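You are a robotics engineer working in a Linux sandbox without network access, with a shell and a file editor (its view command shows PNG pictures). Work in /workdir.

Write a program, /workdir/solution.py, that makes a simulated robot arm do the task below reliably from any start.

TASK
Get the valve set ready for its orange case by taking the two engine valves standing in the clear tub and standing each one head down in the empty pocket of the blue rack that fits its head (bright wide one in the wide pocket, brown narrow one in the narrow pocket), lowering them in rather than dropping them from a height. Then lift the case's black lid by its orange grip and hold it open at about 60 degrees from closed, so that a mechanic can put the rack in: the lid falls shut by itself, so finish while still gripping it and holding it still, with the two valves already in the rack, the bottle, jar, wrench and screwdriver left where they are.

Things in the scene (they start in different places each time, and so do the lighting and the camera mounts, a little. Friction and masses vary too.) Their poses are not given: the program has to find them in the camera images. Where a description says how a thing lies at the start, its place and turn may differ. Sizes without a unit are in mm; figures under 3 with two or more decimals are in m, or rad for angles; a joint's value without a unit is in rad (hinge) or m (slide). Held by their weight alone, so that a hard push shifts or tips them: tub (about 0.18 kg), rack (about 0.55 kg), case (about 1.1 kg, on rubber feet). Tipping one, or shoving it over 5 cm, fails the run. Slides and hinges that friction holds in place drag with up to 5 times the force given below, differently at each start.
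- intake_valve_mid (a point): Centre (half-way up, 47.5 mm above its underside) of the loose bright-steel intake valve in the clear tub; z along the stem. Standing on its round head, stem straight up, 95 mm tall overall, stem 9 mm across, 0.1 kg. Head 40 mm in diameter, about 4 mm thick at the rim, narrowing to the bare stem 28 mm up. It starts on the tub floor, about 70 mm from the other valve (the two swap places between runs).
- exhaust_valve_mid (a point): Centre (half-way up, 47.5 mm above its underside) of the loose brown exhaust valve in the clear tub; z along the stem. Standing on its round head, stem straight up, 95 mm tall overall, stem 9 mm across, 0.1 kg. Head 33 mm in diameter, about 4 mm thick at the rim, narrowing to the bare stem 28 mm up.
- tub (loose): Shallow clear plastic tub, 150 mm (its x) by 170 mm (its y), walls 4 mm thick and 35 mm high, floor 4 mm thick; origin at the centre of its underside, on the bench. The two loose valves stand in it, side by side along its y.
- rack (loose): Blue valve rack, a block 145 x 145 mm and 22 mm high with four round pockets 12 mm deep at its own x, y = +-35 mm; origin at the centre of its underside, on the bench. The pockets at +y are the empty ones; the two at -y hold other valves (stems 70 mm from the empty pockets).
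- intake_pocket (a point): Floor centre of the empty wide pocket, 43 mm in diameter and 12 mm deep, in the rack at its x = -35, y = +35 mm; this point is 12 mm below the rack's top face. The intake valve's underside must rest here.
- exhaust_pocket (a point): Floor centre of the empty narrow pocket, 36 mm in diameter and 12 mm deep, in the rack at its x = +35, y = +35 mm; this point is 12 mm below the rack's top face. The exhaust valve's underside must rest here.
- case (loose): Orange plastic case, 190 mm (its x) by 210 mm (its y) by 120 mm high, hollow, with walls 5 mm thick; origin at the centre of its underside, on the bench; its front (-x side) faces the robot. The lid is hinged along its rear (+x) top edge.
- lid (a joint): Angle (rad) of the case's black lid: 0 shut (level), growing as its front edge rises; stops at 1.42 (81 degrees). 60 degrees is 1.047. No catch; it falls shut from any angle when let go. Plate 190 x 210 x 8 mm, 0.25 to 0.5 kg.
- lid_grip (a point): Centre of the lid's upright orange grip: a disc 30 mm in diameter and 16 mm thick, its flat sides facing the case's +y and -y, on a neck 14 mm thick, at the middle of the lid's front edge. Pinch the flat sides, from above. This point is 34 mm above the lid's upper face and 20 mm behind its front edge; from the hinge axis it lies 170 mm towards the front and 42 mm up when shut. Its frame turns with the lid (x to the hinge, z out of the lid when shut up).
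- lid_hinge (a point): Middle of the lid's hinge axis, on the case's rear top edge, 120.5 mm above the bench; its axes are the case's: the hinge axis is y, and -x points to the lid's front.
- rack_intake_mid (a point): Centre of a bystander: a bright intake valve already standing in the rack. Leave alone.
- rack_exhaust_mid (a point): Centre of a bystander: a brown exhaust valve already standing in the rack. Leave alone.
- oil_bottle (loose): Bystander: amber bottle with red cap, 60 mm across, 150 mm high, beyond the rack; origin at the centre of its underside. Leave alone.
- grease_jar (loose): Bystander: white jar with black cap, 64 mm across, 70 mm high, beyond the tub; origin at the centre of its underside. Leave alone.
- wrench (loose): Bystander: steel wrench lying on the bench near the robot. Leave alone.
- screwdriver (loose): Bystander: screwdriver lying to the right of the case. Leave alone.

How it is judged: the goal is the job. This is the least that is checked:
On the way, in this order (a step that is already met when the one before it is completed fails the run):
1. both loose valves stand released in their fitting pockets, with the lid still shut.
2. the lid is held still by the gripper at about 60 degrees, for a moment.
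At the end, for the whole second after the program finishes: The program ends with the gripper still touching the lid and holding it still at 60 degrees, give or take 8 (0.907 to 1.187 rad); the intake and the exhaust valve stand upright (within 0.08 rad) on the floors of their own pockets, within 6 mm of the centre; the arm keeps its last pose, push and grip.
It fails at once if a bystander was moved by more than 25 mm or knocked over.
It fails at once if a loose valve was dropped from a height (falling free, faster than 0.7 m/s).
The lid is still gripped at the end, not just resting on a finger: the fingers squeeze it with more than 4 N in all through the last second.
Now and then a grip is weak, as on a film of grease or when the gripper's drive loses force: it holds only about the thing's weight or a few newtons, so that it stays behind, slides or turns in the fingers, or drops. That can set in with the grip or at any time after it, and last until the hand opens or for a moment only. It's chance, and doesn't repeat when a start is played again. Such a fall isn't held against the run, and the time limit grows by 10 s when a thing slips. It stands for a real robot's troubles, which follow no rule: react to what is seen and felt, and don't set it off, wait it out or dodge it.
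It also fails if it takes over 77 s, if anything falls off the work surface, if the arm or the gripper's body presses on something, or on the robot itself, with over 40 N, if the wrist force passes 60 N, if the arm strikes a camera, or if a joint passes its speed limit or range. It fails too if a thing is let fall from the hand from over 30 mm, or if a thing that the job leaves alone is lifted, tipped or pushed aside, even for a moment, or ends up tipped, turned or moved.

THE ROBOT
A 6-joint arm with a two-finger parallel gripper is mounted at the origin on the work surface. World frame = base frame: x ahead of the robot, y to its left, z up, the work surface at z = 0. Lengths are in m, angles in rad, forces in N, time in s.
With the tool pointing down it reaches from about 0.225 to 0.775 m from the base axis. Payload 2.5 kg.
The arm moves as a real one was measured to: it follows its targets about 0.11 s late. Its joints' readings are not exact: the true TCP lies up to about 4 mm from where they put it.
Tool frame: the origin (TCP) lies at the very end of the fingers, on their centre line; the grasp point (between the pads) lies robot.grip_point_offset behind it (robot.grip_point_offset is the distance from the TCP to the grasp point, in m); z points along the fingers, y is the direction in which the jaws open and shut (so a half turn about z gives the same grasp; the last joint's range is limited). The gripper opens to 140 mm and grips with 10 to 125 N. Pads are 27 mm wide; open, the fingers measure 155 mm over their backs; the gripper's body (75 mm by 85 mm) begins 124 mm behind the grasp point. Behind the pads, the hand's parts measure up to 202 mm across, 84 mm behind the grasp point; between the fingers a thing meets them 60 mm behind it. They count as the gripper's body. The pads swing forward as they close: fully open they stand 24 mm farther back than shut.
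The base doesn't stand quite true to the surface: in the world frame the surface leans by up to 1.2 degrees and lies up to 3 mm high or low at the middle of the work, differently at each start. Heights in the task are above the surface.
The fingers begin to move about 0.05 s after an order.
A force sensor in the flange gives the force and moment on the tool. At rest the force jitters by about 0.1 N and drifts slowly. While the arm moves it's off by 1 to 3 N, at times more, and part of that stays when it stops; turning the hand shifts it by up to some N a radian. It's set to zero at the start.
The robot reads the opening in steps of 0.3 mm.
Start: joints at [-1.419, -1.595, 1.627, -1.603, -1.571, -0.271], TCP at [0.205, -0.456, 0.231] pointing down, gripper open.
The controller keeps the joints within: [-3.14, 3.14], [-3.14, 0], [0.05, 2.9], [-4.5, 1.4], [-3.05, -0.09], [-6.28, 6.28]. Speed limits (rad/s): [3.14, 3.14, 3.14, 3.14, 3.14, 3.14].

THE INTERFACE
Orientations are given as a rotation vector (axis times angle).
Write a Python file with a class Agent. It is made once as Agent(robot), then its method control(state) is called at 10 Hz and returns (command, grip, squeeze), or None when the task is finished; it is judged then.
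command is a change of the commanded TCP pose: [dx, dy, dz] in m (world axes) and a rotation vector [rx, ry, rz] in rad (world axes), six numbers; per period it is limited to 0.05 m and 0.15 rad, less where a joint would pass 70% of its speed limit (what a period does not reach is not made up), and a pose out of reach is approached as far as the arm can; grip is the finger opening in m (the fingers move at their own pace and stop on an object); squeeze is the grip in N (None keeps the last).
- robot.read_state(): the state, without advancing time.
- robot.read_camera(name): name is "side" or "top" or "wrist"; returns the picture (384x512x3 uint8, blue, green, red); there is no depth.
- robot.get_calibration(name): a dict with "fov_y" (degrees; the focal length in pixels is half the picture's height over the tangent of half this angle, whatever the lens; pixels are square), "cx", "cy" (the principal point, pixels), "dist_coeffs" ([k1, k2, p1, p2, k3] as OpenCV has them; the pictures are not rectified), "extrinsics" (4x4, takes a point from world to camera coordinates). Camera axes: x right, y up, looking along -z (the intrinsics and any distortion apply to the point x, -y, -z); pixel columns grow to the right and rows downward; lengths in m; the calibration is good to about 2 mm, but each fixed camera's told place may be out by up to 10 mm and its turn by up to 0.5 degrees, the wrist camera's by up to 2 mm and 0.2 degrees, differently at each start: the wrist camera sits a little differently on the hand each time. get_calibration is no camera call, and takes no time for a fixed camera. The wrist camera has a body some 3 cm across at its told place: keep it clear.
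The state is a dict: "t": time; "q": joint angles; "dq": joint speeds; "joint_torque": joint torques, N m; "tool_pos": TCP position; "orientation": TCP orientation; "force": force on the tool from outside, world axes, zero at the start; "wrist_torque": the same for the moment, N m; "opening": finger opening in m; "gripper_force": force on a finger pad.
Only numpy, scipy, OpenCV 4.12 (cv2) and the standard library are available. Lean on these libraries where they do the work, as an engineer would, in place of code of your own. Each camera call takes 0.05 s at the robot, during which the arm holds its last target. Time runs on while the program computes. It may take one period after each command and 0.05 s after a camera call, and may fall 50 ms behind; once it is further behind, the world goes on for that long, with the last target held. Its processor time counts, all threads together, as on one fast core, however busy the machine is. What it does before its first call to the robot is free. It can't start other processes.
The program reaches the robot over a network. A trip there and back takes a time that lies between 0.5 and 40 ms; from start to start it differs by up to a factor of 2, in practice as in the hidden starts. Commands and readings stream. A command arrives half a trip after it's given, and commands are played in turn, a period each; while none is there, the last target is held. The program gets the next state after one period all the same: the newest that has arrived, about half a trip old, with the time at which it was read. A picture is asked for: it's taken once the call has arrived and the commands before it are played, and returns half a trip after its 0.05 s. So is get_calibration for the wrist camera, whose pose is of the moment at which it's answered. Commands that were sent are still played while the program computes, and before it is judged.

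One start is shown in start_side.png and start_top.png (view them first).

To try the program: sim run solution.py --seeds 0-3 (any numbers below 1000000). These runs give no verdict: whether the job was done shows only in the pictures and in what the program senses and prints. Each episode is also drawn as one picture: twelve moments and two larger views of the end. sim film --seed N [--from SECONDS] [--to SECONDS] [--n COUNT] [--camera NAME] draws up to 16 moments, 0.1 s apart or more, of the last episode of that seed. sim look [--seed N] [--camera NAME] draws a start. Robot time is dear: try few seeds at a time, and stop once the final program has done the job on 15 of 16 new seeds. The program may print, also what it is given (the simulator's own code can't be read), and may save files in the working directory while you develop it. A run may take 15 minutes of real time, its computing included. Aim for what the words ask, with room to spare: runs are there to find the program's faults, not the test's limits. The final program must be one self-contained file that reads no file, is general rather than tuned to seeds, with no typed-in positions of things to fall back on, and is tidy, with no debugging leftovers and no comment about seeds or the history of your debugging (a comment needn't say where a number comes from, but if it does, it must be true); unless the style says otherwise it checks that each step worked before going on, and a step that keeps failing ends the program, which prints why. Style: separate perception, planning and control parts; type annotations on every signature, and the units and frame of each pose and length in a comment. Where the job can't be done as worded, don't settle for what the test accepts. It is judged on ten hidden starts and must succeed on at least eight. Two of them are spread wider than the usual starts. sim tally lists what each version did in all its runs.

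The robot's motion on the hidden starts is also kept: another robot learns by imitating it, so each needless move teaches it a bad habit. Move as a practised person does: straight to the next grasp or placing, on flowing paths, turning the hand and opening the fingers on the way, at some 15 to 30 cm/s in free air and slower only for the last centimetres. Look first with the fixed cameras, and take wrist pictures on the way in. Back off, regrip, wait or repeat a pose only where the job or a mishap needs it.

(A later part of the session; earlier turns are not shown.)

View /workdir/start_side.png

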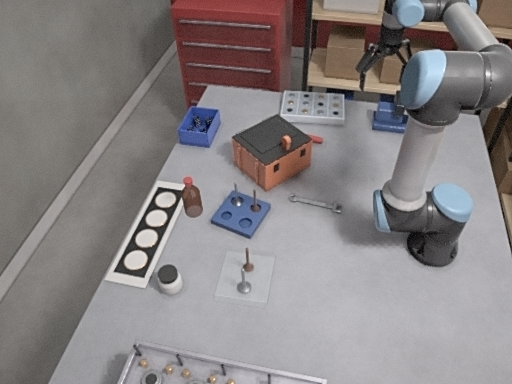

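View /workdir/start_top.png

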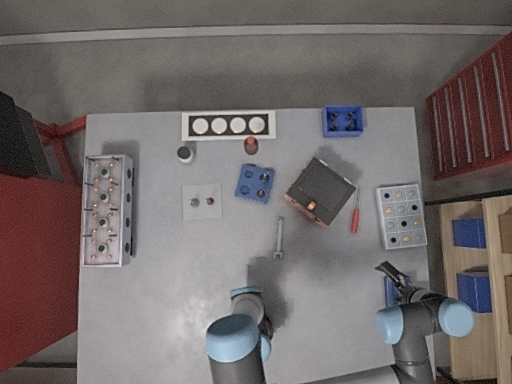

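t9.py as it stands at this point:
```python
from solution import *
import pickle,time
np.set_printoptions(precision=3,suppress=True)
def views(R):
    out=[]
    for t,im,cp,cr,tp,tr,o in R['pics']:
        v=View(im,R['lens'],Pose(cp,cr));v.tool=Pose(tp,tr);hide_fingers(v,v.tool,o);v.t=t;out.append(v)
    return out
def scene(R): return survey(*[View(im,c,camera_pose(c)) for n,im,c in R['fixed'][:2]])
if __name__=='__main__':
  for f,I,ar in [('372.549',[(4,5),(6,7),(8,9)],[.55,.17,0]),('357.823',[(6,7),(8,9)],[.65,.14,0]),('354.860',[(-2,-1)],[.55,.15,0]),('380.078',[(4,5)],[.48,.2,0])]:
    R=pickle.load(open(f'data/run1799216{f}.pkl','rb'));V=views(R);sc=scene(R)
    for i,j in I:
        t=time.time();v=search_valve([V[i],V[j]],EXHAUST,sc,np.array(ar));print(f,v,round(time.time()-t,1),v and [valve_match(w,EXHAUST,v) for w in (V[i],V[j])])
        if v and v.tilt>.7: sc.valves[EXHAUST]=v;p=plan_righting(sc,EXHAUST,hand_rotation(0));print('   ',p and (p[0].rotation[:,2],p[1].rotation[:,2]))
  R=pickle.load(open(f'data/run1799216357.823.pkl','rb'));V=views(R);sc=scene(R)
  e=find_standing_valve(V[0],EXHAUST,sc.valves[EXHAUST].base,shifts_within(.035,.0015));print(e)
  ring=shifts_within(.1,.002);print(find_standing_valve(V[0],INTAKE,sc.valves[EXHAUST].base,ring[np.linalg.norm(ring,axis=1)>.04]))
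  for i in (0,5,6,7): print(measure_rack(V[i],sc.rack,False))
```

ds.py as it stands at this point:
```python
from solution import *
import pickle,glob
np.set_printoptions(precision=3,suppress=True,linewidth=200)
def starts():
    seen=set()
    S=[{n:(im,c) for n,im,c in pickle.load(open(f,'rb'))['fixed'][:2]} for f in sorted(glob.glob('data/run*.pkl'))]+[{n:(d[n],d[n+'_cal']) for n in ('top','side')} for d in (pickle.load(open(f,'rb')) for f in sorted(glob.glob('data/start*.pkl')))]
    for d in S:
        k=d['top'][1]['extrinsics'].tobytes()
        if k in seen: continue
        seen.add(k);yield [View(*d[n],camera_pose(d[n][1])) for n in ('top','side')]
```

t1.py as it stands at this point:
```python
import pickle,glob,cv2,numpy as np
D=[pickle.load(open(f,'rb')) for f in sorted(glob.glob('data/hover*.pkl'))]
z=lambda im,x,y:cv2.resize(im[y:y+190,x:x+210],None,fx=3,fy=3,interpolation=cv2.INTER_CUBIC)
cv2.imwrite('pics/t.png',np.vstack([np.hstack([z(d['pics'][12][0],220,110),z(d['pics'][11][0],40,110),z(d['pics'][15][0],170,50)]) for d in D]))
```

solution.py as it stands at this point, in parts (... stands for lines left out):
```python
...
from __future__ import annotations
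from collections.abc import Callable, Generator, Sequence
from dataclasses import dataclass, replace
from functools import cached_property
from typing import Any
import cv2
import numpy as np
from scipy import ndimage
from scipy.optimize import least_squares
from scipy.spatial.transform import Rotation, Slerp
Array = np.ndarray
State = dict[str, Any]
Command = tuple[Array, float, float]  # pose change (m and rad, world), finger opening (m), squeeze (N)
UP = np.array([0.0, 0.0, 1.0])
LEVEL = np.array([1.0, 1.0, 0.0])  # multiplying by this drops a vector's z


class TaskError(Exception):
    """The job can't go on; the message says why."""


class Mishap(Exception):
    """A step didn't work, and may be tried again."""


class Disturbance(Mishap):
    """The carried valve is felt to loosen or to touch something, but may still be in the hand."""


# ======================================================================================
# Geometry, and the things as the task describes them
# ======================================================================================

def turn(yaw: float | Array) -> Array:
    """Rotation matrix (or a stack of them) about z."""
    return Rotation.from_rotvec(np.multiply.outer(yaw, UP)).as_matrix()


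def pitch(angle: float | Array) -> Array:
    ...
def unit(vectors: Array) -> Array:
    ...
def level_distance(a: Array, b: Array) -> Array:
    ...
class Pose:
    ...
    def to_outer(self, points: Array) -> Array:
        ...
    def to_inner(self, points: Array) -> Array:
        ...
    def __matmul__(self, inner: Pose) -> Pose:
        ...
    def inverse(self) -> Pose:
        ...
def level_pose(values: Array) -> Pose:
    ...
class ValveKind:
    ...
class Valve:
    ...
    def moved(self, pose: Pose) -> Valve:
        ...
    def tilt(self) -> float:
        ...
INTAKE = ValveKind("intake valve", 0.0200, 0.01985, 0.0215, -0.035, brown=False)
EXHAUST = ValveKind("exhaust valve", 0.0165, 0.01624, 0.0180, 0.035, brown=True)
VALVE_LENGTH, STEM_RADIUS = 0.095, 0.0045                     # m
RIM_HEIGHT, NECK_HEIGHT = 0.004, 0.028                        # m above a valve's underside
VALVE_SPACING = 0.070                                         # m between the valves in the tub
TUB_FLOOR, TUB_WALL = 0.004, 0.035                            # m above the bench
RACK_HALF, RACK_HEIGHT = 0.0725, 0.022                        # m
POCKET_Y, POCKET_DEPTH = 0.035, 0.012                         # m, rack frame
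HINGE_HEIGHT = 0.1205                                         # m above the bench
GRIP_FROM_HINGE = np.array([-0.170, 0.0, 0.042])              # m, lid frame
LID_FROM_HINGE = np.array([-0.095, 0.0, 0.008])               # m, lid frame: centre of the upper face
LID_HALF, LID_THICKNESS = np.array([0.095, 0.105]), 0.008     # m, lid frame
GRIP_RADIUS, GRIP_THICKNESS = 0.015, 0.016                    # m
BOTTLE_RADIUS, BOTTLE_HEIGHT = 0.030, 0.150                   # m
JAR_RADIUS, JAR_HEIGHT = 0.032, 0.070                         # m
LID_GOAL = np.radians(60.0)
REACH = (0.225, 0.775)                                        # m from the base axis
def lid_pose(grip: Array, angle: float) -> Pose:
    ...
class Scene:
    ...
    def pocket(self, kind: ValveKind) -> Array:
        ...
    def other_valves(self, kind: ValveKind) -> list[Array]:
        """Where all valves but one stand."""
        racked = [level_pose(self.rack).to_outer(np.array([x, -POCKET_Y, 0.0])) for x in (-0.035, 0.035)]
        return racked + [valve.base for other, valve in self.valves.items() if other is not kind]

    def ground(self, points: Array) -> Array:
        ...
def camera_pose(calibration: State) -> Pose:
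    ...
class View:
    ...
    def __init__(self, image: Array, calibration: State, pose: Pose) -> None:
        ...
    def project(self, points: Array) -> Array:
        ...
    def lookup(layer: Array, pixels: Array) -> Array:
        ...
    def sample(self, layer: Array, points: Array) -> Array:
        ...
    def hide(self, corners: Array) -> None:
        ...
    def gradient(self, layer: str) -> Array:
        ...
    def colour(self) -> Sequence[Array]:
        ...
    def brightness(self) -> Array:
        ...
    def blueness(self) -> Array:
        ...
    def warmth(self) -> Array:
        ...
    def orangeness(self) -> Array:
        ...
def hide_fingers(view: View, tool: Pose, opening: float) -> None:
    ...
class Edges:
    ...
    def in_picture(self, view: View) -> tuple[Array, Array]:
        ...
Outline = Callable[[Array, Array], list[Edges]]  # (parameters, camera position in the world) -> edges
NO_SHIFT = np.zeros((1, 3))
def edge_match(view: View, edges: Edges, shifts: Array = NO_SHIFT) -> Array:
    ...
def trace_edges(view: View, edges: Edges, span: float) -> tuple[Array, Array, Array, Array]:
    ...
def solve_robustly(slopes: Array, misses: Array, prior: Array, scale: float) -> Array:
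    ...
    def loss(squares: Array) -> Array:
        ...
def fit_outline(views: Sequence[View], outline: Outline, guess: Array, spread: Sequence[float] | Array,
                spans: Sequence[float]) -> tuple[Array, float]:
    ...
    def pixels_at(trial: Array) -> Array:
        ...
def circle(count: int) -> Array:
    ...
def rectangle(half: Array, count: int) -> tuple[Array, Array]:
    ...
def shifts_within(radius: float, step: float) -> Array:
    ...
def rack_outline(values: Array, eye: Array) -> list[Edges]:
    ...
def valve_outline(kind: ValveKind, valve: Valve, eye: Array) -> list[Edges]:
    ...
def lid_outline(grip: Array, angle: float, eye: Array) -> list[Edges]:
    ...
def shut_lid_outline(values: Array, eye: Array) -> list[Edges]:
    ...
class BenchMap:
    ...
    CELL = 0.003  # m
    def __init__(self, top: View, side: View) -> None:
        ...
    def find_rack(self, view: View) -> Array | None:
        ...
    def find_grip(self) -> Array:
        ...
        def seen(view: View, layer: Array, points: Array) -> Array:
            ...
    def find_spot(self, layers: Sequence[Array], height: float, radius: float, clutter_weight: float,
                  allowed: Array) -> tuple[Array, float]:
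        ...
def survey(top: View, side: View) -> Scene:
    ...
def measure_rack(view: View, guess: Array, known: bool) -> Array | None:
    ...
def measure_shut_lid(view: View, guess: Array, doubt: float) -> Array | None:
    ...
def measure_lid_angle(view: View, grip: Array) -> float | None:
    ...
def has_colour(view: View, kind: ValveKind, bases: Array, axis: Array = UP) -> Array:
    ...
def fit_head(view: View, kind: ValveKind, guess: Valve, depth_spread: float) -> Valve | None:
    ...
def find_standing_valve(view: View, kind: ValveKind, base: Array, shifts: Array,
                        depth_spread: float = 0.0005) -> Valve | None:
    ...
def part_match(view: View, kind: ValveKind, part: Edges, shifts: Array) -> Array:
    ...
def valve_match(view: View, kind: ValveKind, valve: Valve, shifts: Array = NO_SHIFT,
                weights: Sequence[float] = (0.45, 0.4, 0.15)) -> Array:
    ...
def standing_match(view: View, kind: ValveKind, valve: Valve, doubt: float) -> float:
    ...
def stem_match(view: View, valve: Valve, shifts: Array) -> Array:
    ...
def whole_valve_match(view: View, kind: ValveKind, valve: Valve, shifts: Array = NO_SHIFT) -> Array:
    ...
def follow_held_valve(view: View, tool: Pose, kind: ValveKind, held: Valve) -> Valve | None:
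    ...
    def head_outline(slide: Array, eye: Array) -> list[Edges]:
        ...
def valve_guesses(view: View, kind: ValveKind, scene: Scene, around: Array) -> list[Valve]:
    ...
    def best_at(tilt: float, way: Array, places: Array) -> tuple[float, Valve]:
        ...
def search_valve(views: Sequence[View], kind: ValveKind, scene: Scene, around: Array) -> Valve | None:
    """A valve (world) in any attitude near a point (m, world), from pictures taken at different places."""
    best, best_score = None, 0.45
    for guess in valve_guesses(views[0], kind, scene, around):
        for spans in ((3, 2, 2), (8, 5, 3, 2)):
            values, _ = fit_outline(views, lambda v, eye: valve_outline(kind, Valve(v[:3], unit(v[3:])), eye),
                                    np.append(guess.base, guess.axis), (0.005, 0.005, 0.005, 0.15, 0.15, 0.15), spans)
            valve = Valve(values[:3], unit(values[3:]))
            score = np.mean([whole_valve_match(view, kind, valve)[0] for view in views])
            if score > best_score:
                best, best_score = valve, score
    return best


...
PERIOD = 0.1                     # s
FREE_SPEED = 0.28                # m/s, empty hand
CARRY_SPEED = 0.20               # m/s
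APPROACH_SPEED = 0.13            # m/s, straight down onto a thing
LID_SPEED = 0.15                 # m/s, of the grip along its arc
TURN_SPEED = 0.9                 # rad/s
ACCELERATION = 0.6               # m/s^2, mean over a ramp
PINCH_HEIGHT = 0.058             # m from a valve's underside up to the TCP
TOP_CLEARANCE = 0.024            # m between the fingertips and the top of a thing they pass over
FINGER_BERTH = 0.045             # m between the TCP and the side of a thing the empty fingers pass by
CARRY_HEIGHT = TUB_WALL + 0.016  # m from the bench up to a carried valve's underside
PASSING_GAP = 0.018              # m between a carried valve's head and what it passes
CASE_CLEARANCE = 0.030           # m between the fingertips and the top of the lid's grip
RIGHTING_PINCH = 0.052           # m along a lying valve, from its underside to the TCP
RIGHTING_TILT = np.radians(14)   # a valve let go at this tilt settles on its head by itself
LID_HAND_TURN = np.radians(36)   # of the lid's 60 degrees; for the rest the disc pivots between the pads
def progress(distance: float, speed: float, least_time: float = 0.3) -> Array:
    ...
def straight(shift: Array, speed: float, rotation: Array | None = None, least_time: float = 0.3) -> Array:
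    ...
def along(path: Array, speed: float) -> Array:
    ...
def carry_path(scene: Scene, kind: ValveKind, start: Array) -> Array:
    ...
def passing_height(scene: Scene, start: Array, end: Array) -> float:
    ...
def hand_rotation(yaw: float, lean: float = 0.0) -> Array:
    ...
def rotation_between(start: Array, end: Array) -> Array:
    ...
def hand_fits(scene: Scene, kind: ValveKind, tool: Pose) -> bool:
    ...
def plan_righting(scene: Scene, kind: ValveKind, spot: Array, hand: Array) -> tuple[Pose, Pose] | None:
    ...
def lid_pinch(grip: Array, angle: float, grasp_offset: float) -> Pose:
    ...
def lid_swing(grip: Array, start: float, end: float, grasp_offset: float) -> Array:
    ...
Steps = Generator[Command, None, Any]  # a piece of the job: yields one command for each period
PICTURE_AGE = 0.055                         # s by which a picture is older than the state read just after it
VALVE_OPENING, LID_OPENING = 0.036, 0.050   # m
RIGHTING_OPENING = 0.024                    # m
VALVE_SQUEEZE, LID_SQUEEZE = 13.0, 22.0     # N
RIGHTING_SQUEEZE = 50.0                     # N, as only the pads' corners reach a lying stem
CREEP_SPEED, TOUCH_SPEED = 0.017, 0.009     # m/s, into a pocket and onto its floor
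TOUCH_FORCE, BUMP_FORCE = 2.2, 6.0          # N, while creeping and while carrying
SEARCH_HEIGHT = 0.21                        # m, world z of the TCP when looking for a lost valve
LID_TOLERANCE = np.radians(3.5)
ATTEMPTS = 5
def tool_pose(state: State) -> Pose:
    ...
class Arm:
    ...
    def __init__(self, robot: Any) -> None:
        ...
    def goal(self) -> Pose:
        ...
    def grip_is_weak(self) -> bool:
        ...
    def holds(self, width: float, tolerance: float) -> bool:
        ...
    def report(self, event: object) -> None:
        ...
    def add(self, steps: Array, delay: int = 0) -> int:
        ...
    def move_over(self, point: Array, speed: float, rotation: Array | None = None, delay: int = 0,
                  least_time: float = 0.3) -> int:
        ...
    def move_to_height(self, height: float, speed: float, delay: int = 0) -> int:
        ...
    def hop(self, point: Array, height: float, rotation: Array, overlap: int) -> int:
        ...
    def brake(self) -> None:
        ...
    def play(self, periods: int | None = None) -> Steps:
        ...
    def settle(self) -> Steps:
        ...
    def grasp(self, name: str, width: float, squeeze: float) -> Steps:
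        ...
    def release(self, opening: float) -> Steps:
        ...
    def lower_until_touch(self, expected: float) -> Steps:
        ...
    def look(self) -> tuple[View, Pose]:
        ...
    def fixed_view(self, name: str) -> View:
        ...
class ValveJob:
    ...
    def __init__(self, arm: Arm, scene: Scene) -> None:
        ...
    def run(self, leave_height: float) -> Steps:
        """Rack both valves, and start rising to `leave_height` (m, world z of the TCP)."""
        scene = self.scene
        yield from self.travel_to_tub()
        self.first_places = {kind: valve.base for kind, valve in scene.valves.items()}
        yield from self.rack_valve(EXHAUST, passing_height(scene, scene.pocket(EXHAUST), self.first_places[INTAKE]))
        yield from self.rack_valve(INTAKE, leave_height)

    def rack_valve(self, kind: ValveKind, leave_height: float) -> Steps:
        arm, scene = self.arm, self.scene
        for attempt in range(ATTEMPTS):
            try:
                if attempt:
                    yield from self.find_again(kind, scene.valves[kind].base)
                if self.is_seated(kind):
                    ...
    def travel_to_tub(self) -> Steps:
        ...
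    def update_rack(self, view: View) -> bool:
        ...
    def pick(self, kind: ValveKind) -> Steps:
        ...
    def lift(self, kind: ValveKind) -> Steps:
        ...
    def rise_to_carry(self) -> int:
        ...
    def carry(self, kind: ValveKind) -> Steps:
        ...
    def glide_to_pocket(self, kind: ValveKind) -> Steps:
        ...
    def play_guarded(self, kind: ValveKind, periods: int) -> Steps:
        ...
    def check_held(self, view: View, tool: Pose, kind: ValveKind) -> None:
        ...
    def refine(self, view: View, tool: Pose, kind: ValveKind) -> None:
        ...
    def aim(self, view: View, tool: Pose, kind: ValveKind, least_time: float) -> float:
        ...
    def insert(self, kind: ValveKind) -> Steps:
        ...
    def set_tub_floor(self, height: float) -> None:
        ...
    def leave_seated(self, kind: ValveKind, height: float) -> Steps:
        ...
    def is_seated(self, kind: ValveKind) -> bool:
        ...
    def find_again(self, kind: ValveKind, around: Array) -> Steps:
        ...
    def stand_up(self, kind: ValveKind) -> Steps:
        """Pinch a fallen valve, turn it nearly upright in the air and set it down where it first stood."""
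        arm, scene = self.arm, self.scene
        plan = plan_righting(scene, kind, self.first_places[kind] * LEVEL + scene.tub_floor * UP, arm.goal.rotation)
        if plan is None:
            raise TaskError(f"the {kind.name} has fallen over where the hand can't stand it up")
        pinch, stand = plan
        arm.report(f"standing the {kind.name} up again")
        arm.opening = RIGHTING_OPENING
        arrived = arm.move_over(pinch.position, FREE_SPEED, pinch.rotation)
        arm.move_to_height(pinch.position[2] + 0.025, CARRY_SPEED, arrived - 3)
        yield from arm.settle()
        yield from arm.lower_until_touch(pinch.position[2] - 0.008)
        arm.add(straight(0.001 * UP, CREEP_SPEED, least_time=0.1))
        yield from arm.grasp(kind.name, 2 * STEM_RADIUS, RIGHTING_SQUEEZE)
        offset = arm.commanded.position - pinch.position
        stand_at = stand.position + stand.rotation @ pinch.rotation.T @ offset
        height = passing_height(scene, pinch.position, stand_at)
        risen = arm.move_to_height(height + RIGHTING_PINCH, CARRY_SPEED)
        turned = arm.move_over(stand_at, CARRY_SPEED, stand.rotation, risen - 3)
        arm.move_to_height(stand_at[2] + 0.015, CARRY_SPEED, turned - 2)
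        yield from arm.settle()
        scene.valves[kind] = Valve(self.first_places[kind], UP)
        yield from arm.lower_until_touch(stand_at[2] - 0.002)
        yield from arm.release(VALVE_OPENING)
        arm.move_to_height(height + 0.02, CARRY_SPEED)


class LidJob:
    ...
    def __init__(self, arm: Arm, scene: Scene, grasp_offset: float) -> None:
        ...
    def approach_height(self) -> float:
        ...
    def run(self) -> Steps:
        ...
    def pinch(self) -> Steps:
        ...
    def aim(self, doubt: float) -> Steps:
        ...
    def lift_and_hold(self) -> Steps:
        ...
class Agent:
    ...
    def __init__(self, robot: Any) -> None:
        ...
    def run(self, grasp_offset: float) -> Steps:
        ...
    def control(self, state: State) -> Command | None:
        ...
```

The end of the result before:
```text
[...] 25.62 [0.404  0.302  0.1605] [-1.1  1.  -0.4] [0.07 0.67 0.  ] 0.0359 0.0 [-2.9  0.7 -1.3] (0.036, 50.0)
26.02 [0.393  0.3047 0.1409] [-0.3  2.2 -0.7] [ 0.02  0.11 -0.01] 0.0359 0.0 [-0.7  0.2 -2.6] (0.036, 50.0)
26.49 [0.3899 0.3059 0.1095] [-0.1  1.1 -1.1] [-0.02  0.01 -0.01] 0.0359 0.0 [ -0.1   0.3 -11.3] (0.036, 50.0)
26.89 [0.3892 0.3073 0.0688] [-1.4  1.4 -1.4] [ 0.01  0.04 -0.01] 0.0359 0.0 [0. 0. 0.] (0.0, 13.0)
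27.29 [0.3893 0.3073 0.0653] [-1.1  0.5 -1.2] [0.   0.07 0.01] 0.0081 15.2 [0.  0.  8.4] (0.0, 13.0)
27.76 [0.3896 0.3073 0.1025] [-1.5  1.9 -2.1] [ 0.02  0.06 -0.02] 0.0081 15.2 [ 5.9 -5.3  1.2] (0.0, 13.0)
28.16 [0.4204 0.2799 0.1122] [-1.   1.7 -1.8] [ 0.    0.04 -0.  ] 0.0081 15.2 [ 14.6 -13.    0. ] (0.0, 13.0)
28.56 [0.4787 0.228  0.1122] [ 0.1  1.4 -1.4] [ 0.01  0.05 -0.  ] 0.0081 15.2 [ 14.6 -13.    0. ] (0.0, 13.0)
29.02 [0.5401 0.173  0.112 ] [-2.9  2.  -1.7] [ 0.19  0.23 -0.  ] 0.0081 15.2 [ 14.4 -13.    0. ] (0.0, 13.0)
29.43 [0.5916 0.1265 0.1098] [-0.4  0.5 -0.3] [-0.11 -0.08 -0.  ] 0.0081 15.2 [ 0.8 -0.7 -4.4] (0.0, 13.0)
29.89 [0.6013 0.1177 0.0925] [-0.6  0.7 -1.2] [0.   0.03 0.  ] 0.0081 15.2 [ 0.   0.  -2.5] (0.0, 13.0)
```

```bash
cd /workdir && cp solution.py old.py && python3 - <<'E'
s=open('solution.py').read()
old=s[s.index('    best, best_score = None, 0.45\n'):s.index('# ======================================================================================\n# Planning')]
new='''    def resting(values: Array, ground: float) -> Valve:
        """The valve with its head's x and y (m) and its axis as given, and its rim on the ground (m, world z)."""
        axis = unit(values[2:])
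        return Valve(np.append(values[:2], ground + kind.head_radius * np.linalg.norm(axis[:2])), axis)

    rolling = shifts_within(0.004, 0.001)  # a fallen valve can still be rocking between the pictures
    best, best_score = None, 0.45
    for guess in valve_guesses(views[0], kind, scene, around):
        ground = float(scene.ground(guess.base))
        for spans in ((3, 2, 2), (8, 5, 3, 2)):
            values, _ = fit_outline(views, lambda v, eye: valve_outline(kind, resting(v, ground), eye),
                                    np.append(guess.base[:2], guess.axis), (0.005, 0.005, 0.15, 0.15, 0.15), spans)
            valve = resting(values, ground)
            score = min(whole_valve_match(view, kind, valve, rolling).max() for view in views)
            if score > best_score:
                best, best_score = valve, score
    return best


'''
s=s.replace(old,new)
open('solution.py','w').write(s)
E
cat > t22.py <<'E'
from t9 import *
import glob,solution as N,old as O
from multiprocessing import Pool
cv2.setNumThreads(1)
def job(f):
    R=pickle.load(open(f,'rb'));V=views(R);out=[];i=1
    while i<len(V)-1:
        a,b=V[i:i+2]
        if abs(a.tool.position[2]-.21)<.002 and abs(b.tool.position[2]-.21)<.002 and abs(level_distance(a.tool.position,b.tool.position)-.128)<.006 and not (out and a.t-out[-1][3]<7):
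            t=a.t;kinds=[]
            for v,p in zip(V[:i],R['pics']):
                if .006<p[6]<.0095 and v.tool.position[2]>.085: kinds.append(has_colour(v,EXHAUST,Valve(np.array([.0005,0,.058]),-UP).moved(v.tool).base[None])[0])
            brown=kinds[-1] if kinds else True
            ar=(a.tool.position+b.tool.position)/2+.06*a.tool.rotation[:,0];res=[]
            for M in (O,N):
                sc=M.survey(*[View(im,c,camera_pose(c)) for n,im,c in R['fixed'][:2]]);rk=measure_rack(a,sc.rack,False)
                if rk is not None: sc.rack=rk
                k=M.EXHAUST if brown else M.INTAKE
                if not brown: sc.valves[M.EXHAUST]=M.Valve(sc.pocket(M.EXHAUST),UP)
                res.append(M.search_valve([a,b],k,sc,ar))
            row=[]
            for v in (a,b):
                im=cv2.resize(v.image,None,fx=2,fy=2)
                for r,c in zip(res,((0,0,255),(0,255,0))):
                    if r:
                        for p in v.project(np.vstack([e.points for e in valve_outline(EXHAUST if brown else INTAKE,r,v.pose.position)]))[::2]: cv2.circle(im,tuple(np.round(p*2+.5).astype(int)),1,c,-1)
                r=res[1] or res[0];c=v.project(r.base+.03*r.axis if r else ar*LEVEL)*2
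                row.append(cv2.getRectSubPix(im,(240,240),(float(c[0]),float(c[1]))))
            im=np.hstack(row);cv2.putText(im,f'{f[-11:-4]} {t:.0f} '+str([r and round(np.degrees(r.tilt)) for r in res]),(3,14),0,.5,(0,255,255),1)
            out.append((im,f,res,t));i+=1
        i+=1
    return [o[0] for o in out]
ims=sum(Pool(8).map(job,sorted(glob.glob('data/run*.pkl')),1),[]);print(len(ims))
while len(ims)%4: ims.append(ims[0]*0)
cv2.imwrite('pics/t.png',np.vstack([np.hstack(ims[i:i+4]) for i in range(0,len(ims),4)]))
E
OMP_NUM_THREADS=1 OPENBLAS_NUM_THREADS=1 python3 t22.py
```

View /workdir/pics/t.png

```text
24
```

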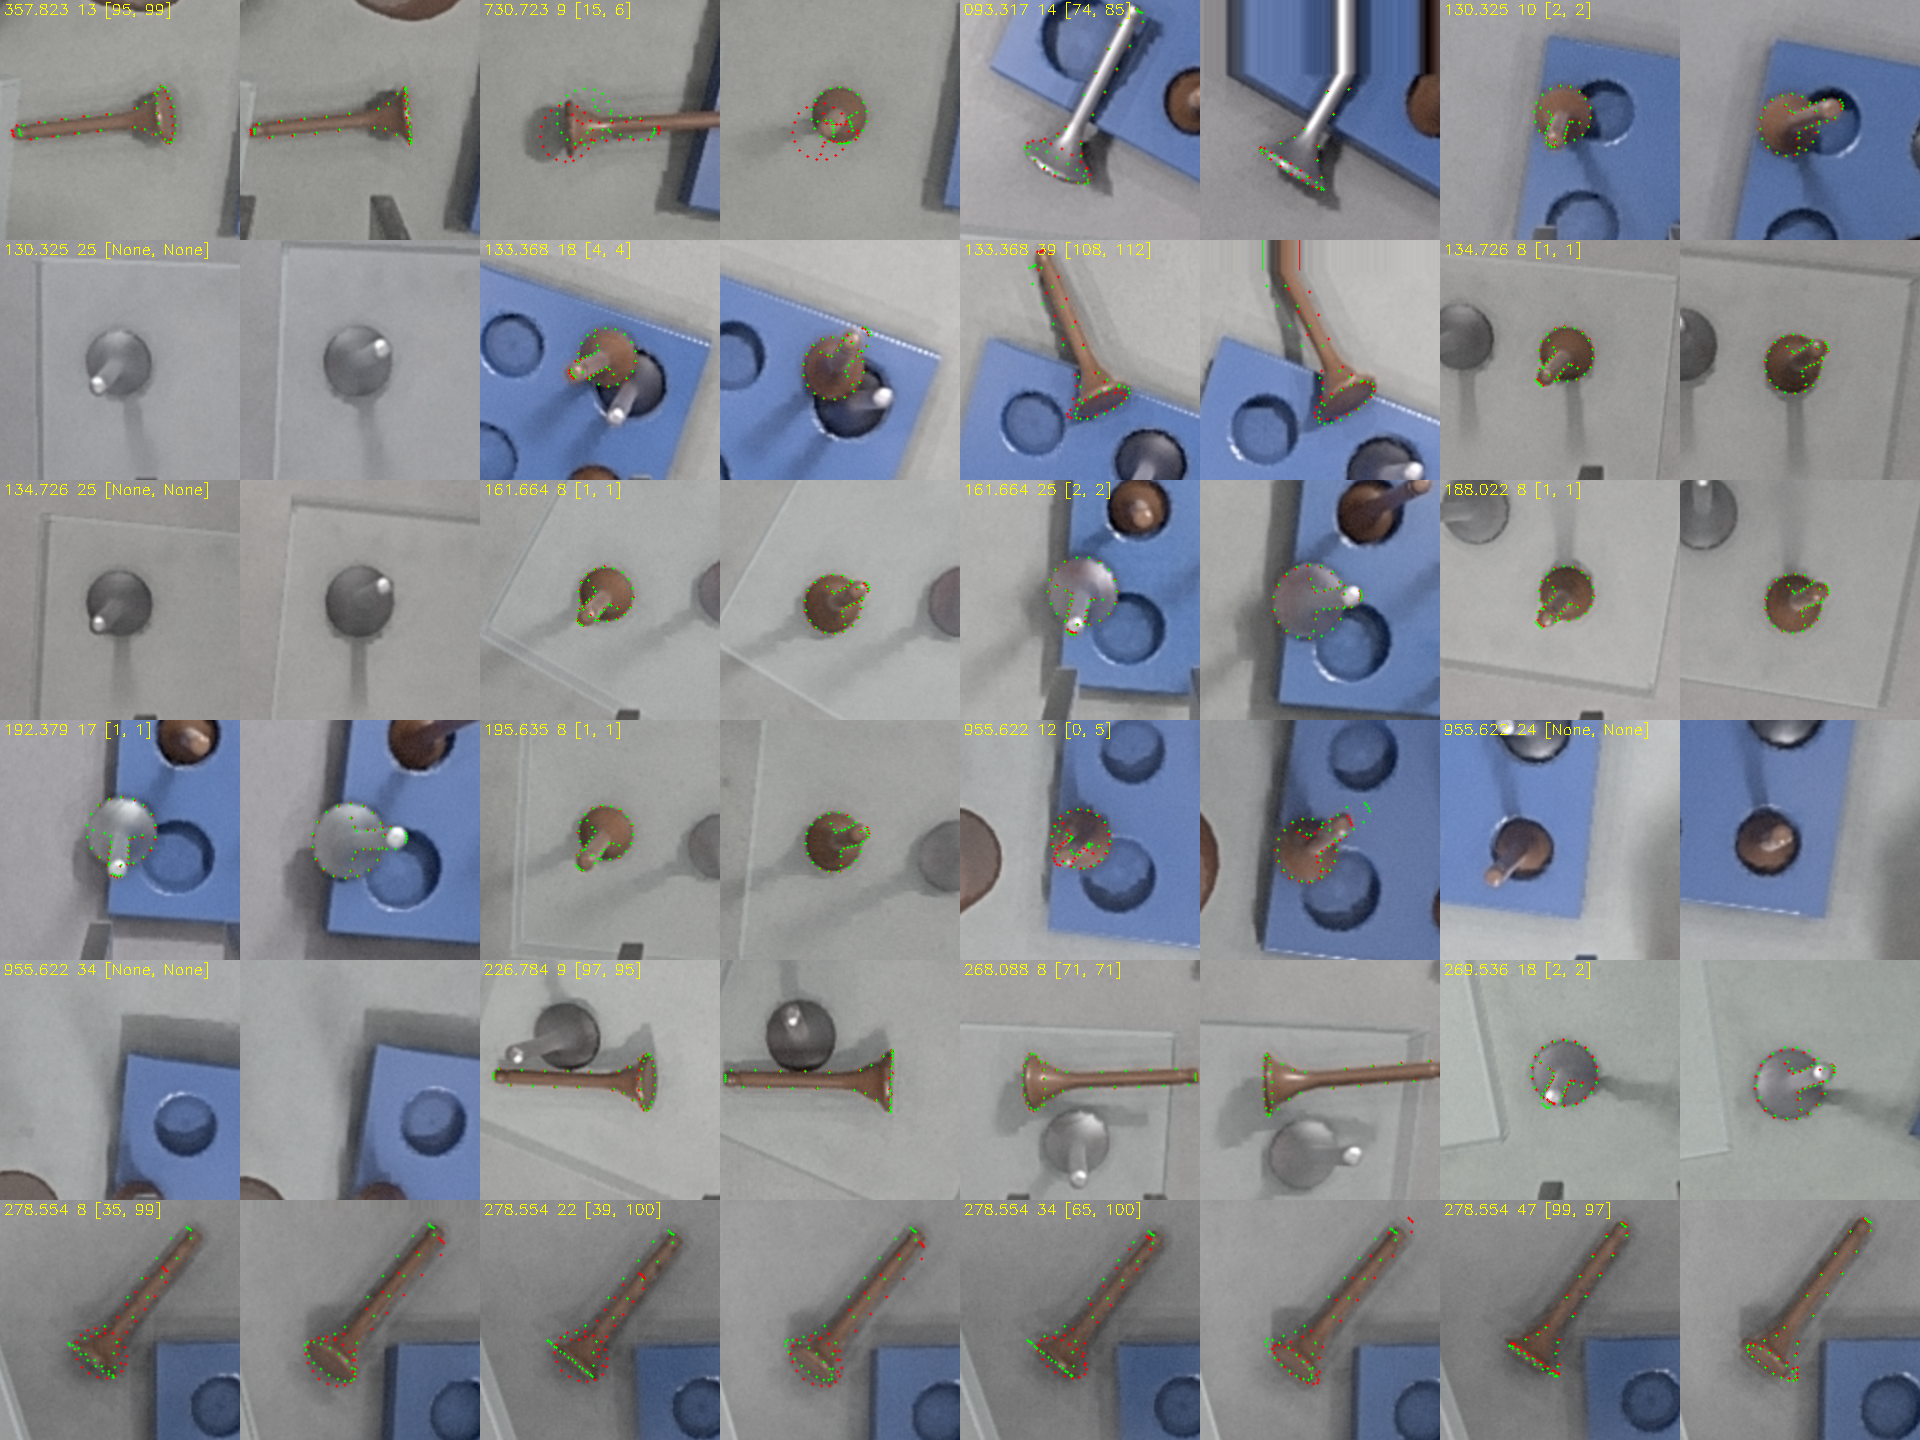

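```bash
cd /workdir && python3 - <<'E'
s=open('solution.py').read()
def rep(a,b,n=1):
    global s
    assert s.count(a)==n,(a,s.count(a)); s=s.replace(a,b)
rep('''            score = min(whole_valve_match(view, kind, valve, rolling).max() for view in views)
''','''            matches = np.array([whole_valve_match(view, kind, valve, rolling) for view in views])
            score = 0.6 * matches.max(1).min() + 0.4 * matches[:, len(rolling) // 2].mean()  # any shift, and none
''')
rep('''class Mishap(Exception):''','''class Blocked(TaskError):
    """A fallen valve lies where the hand has no room."""


class Mishap(Exception):''')
rep('''raise TaskError(f"the {kind.name} has fallen over''','''raise Blocked(f"the {kind.name} has fallen over''')
rep('''        yield from self.rack_valve(EXHAUST, passing_height(scene, scene.pocket(EXHAUST), self.first_places[INTAKE]))
        yield from self.rack_valve(INTAKE, leave_height)
''','''        try:
            yield from self.rack_valve(EXHAUST, passing_height(scene, scene.pocket(EXHAUST), self.first_places[INTAKE]))
        except Blocked as blocked:
            self.arm.report(f"{blocked}; making room by racking the other valve first")
            yield from self.rack_valve(INTAKE, SEARCH_HEIGHT)
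            yield from self.arm.play()
            yield from self.rack_valve(EXHAUST, leave_height)
        else:
            yield from self.rack_valve(INTAKE, leave_height)
''')
rep('''        racked = [level_pose(self.rack).to_outer(np.array([x, -POCKET_Y, 0.0])) for x in (-0.035, 0.035)]
        return racked + [valve.base for other, valve in self.valves.items() if other is not kind]
''','''        racked = [level_pose(self.rack).to_outer(np.array([x, -POCKET_Y, 0.0])) for x in (-0.035, 0.035)]
        return racked + [valve.base for other, valve in self.valves.items() if other is not kind and valve.tilt < 0.6]
''')
rep('"""Where all valves but one stand."""','"""Where (m, world) the standing valves are, apart from one."""')
open('solution.py','w').write(s)
E
OMP_NUM_THREADS=1 OPENBLAS_NUM_THREADS=1 python3 t22.py
(cat solution.py rec.py; echo "FAULTS=lambda g:{'exhaust valve':(7,4,0.004)}"; cat fault.py) > dev.py; sim run dev.py --seeds 200 2>&1 | tail -20
(cat solution.py rec.py; echo "FAULTS=lambda g:{'exhaust valve':(10,4,0.004)}"; cat fault.py) > dev.py; sim run dev.py --seeds 211 2>&1 | tail -20
```

View /workdir/pics/t.png

```text
24
seed 200: ran (45.88 s, 2.76 s of it while the program computed)
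  peaks (forces smoothed over 0.04 s; joint_speed as a share of its limit): {'wrist_N': 12.37, 'joint_speed': 0.48}
  printed:
    faults {'exhaust valve': (7, 4, 0.004)}
    inject exhaust valve 5.8
    5.9 s: the grip on the exhaust valve has loosened
    6.3 s: the exhaust valve slipped out of the fingers
    9.8 s: the exhaust valve has fallen over where the hand can't stand it up; making room by racking the other valve first
    19.5 s: standing the exhaust valve up again
    data/run1799218582.956.pkl
seed 200 drawn, picture: /workdir/pics/film_111_200.png
1 run
seed 211: ran (20.37 s, 2.45 s of it while the program computed)
  peaks (forces smoothed over 0.04 s; joint_speed as a share of its limit): {'wrist_N': 11.48, 'joint_speed': 0.24}
  printed:
    faults {'exhaust valve': (10, 4, 0.004)}
    inject exhaust valve 5.8
    5.9 s: the grip on the exhaust valve has loosened
    6.6 s: the exhaust valve is set down to be gripped anew
    9.9 s: the exhaust valve has fallen over where the hand can't stand it up; making room by racking the other valve first
    Stopped: the exhaust valve has fallen over where the hand can't stand it up
    data/run1799218615.819.pkl
seed 211 drawn, picture: /workdir/pics/film_112_211.png
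1 run
```

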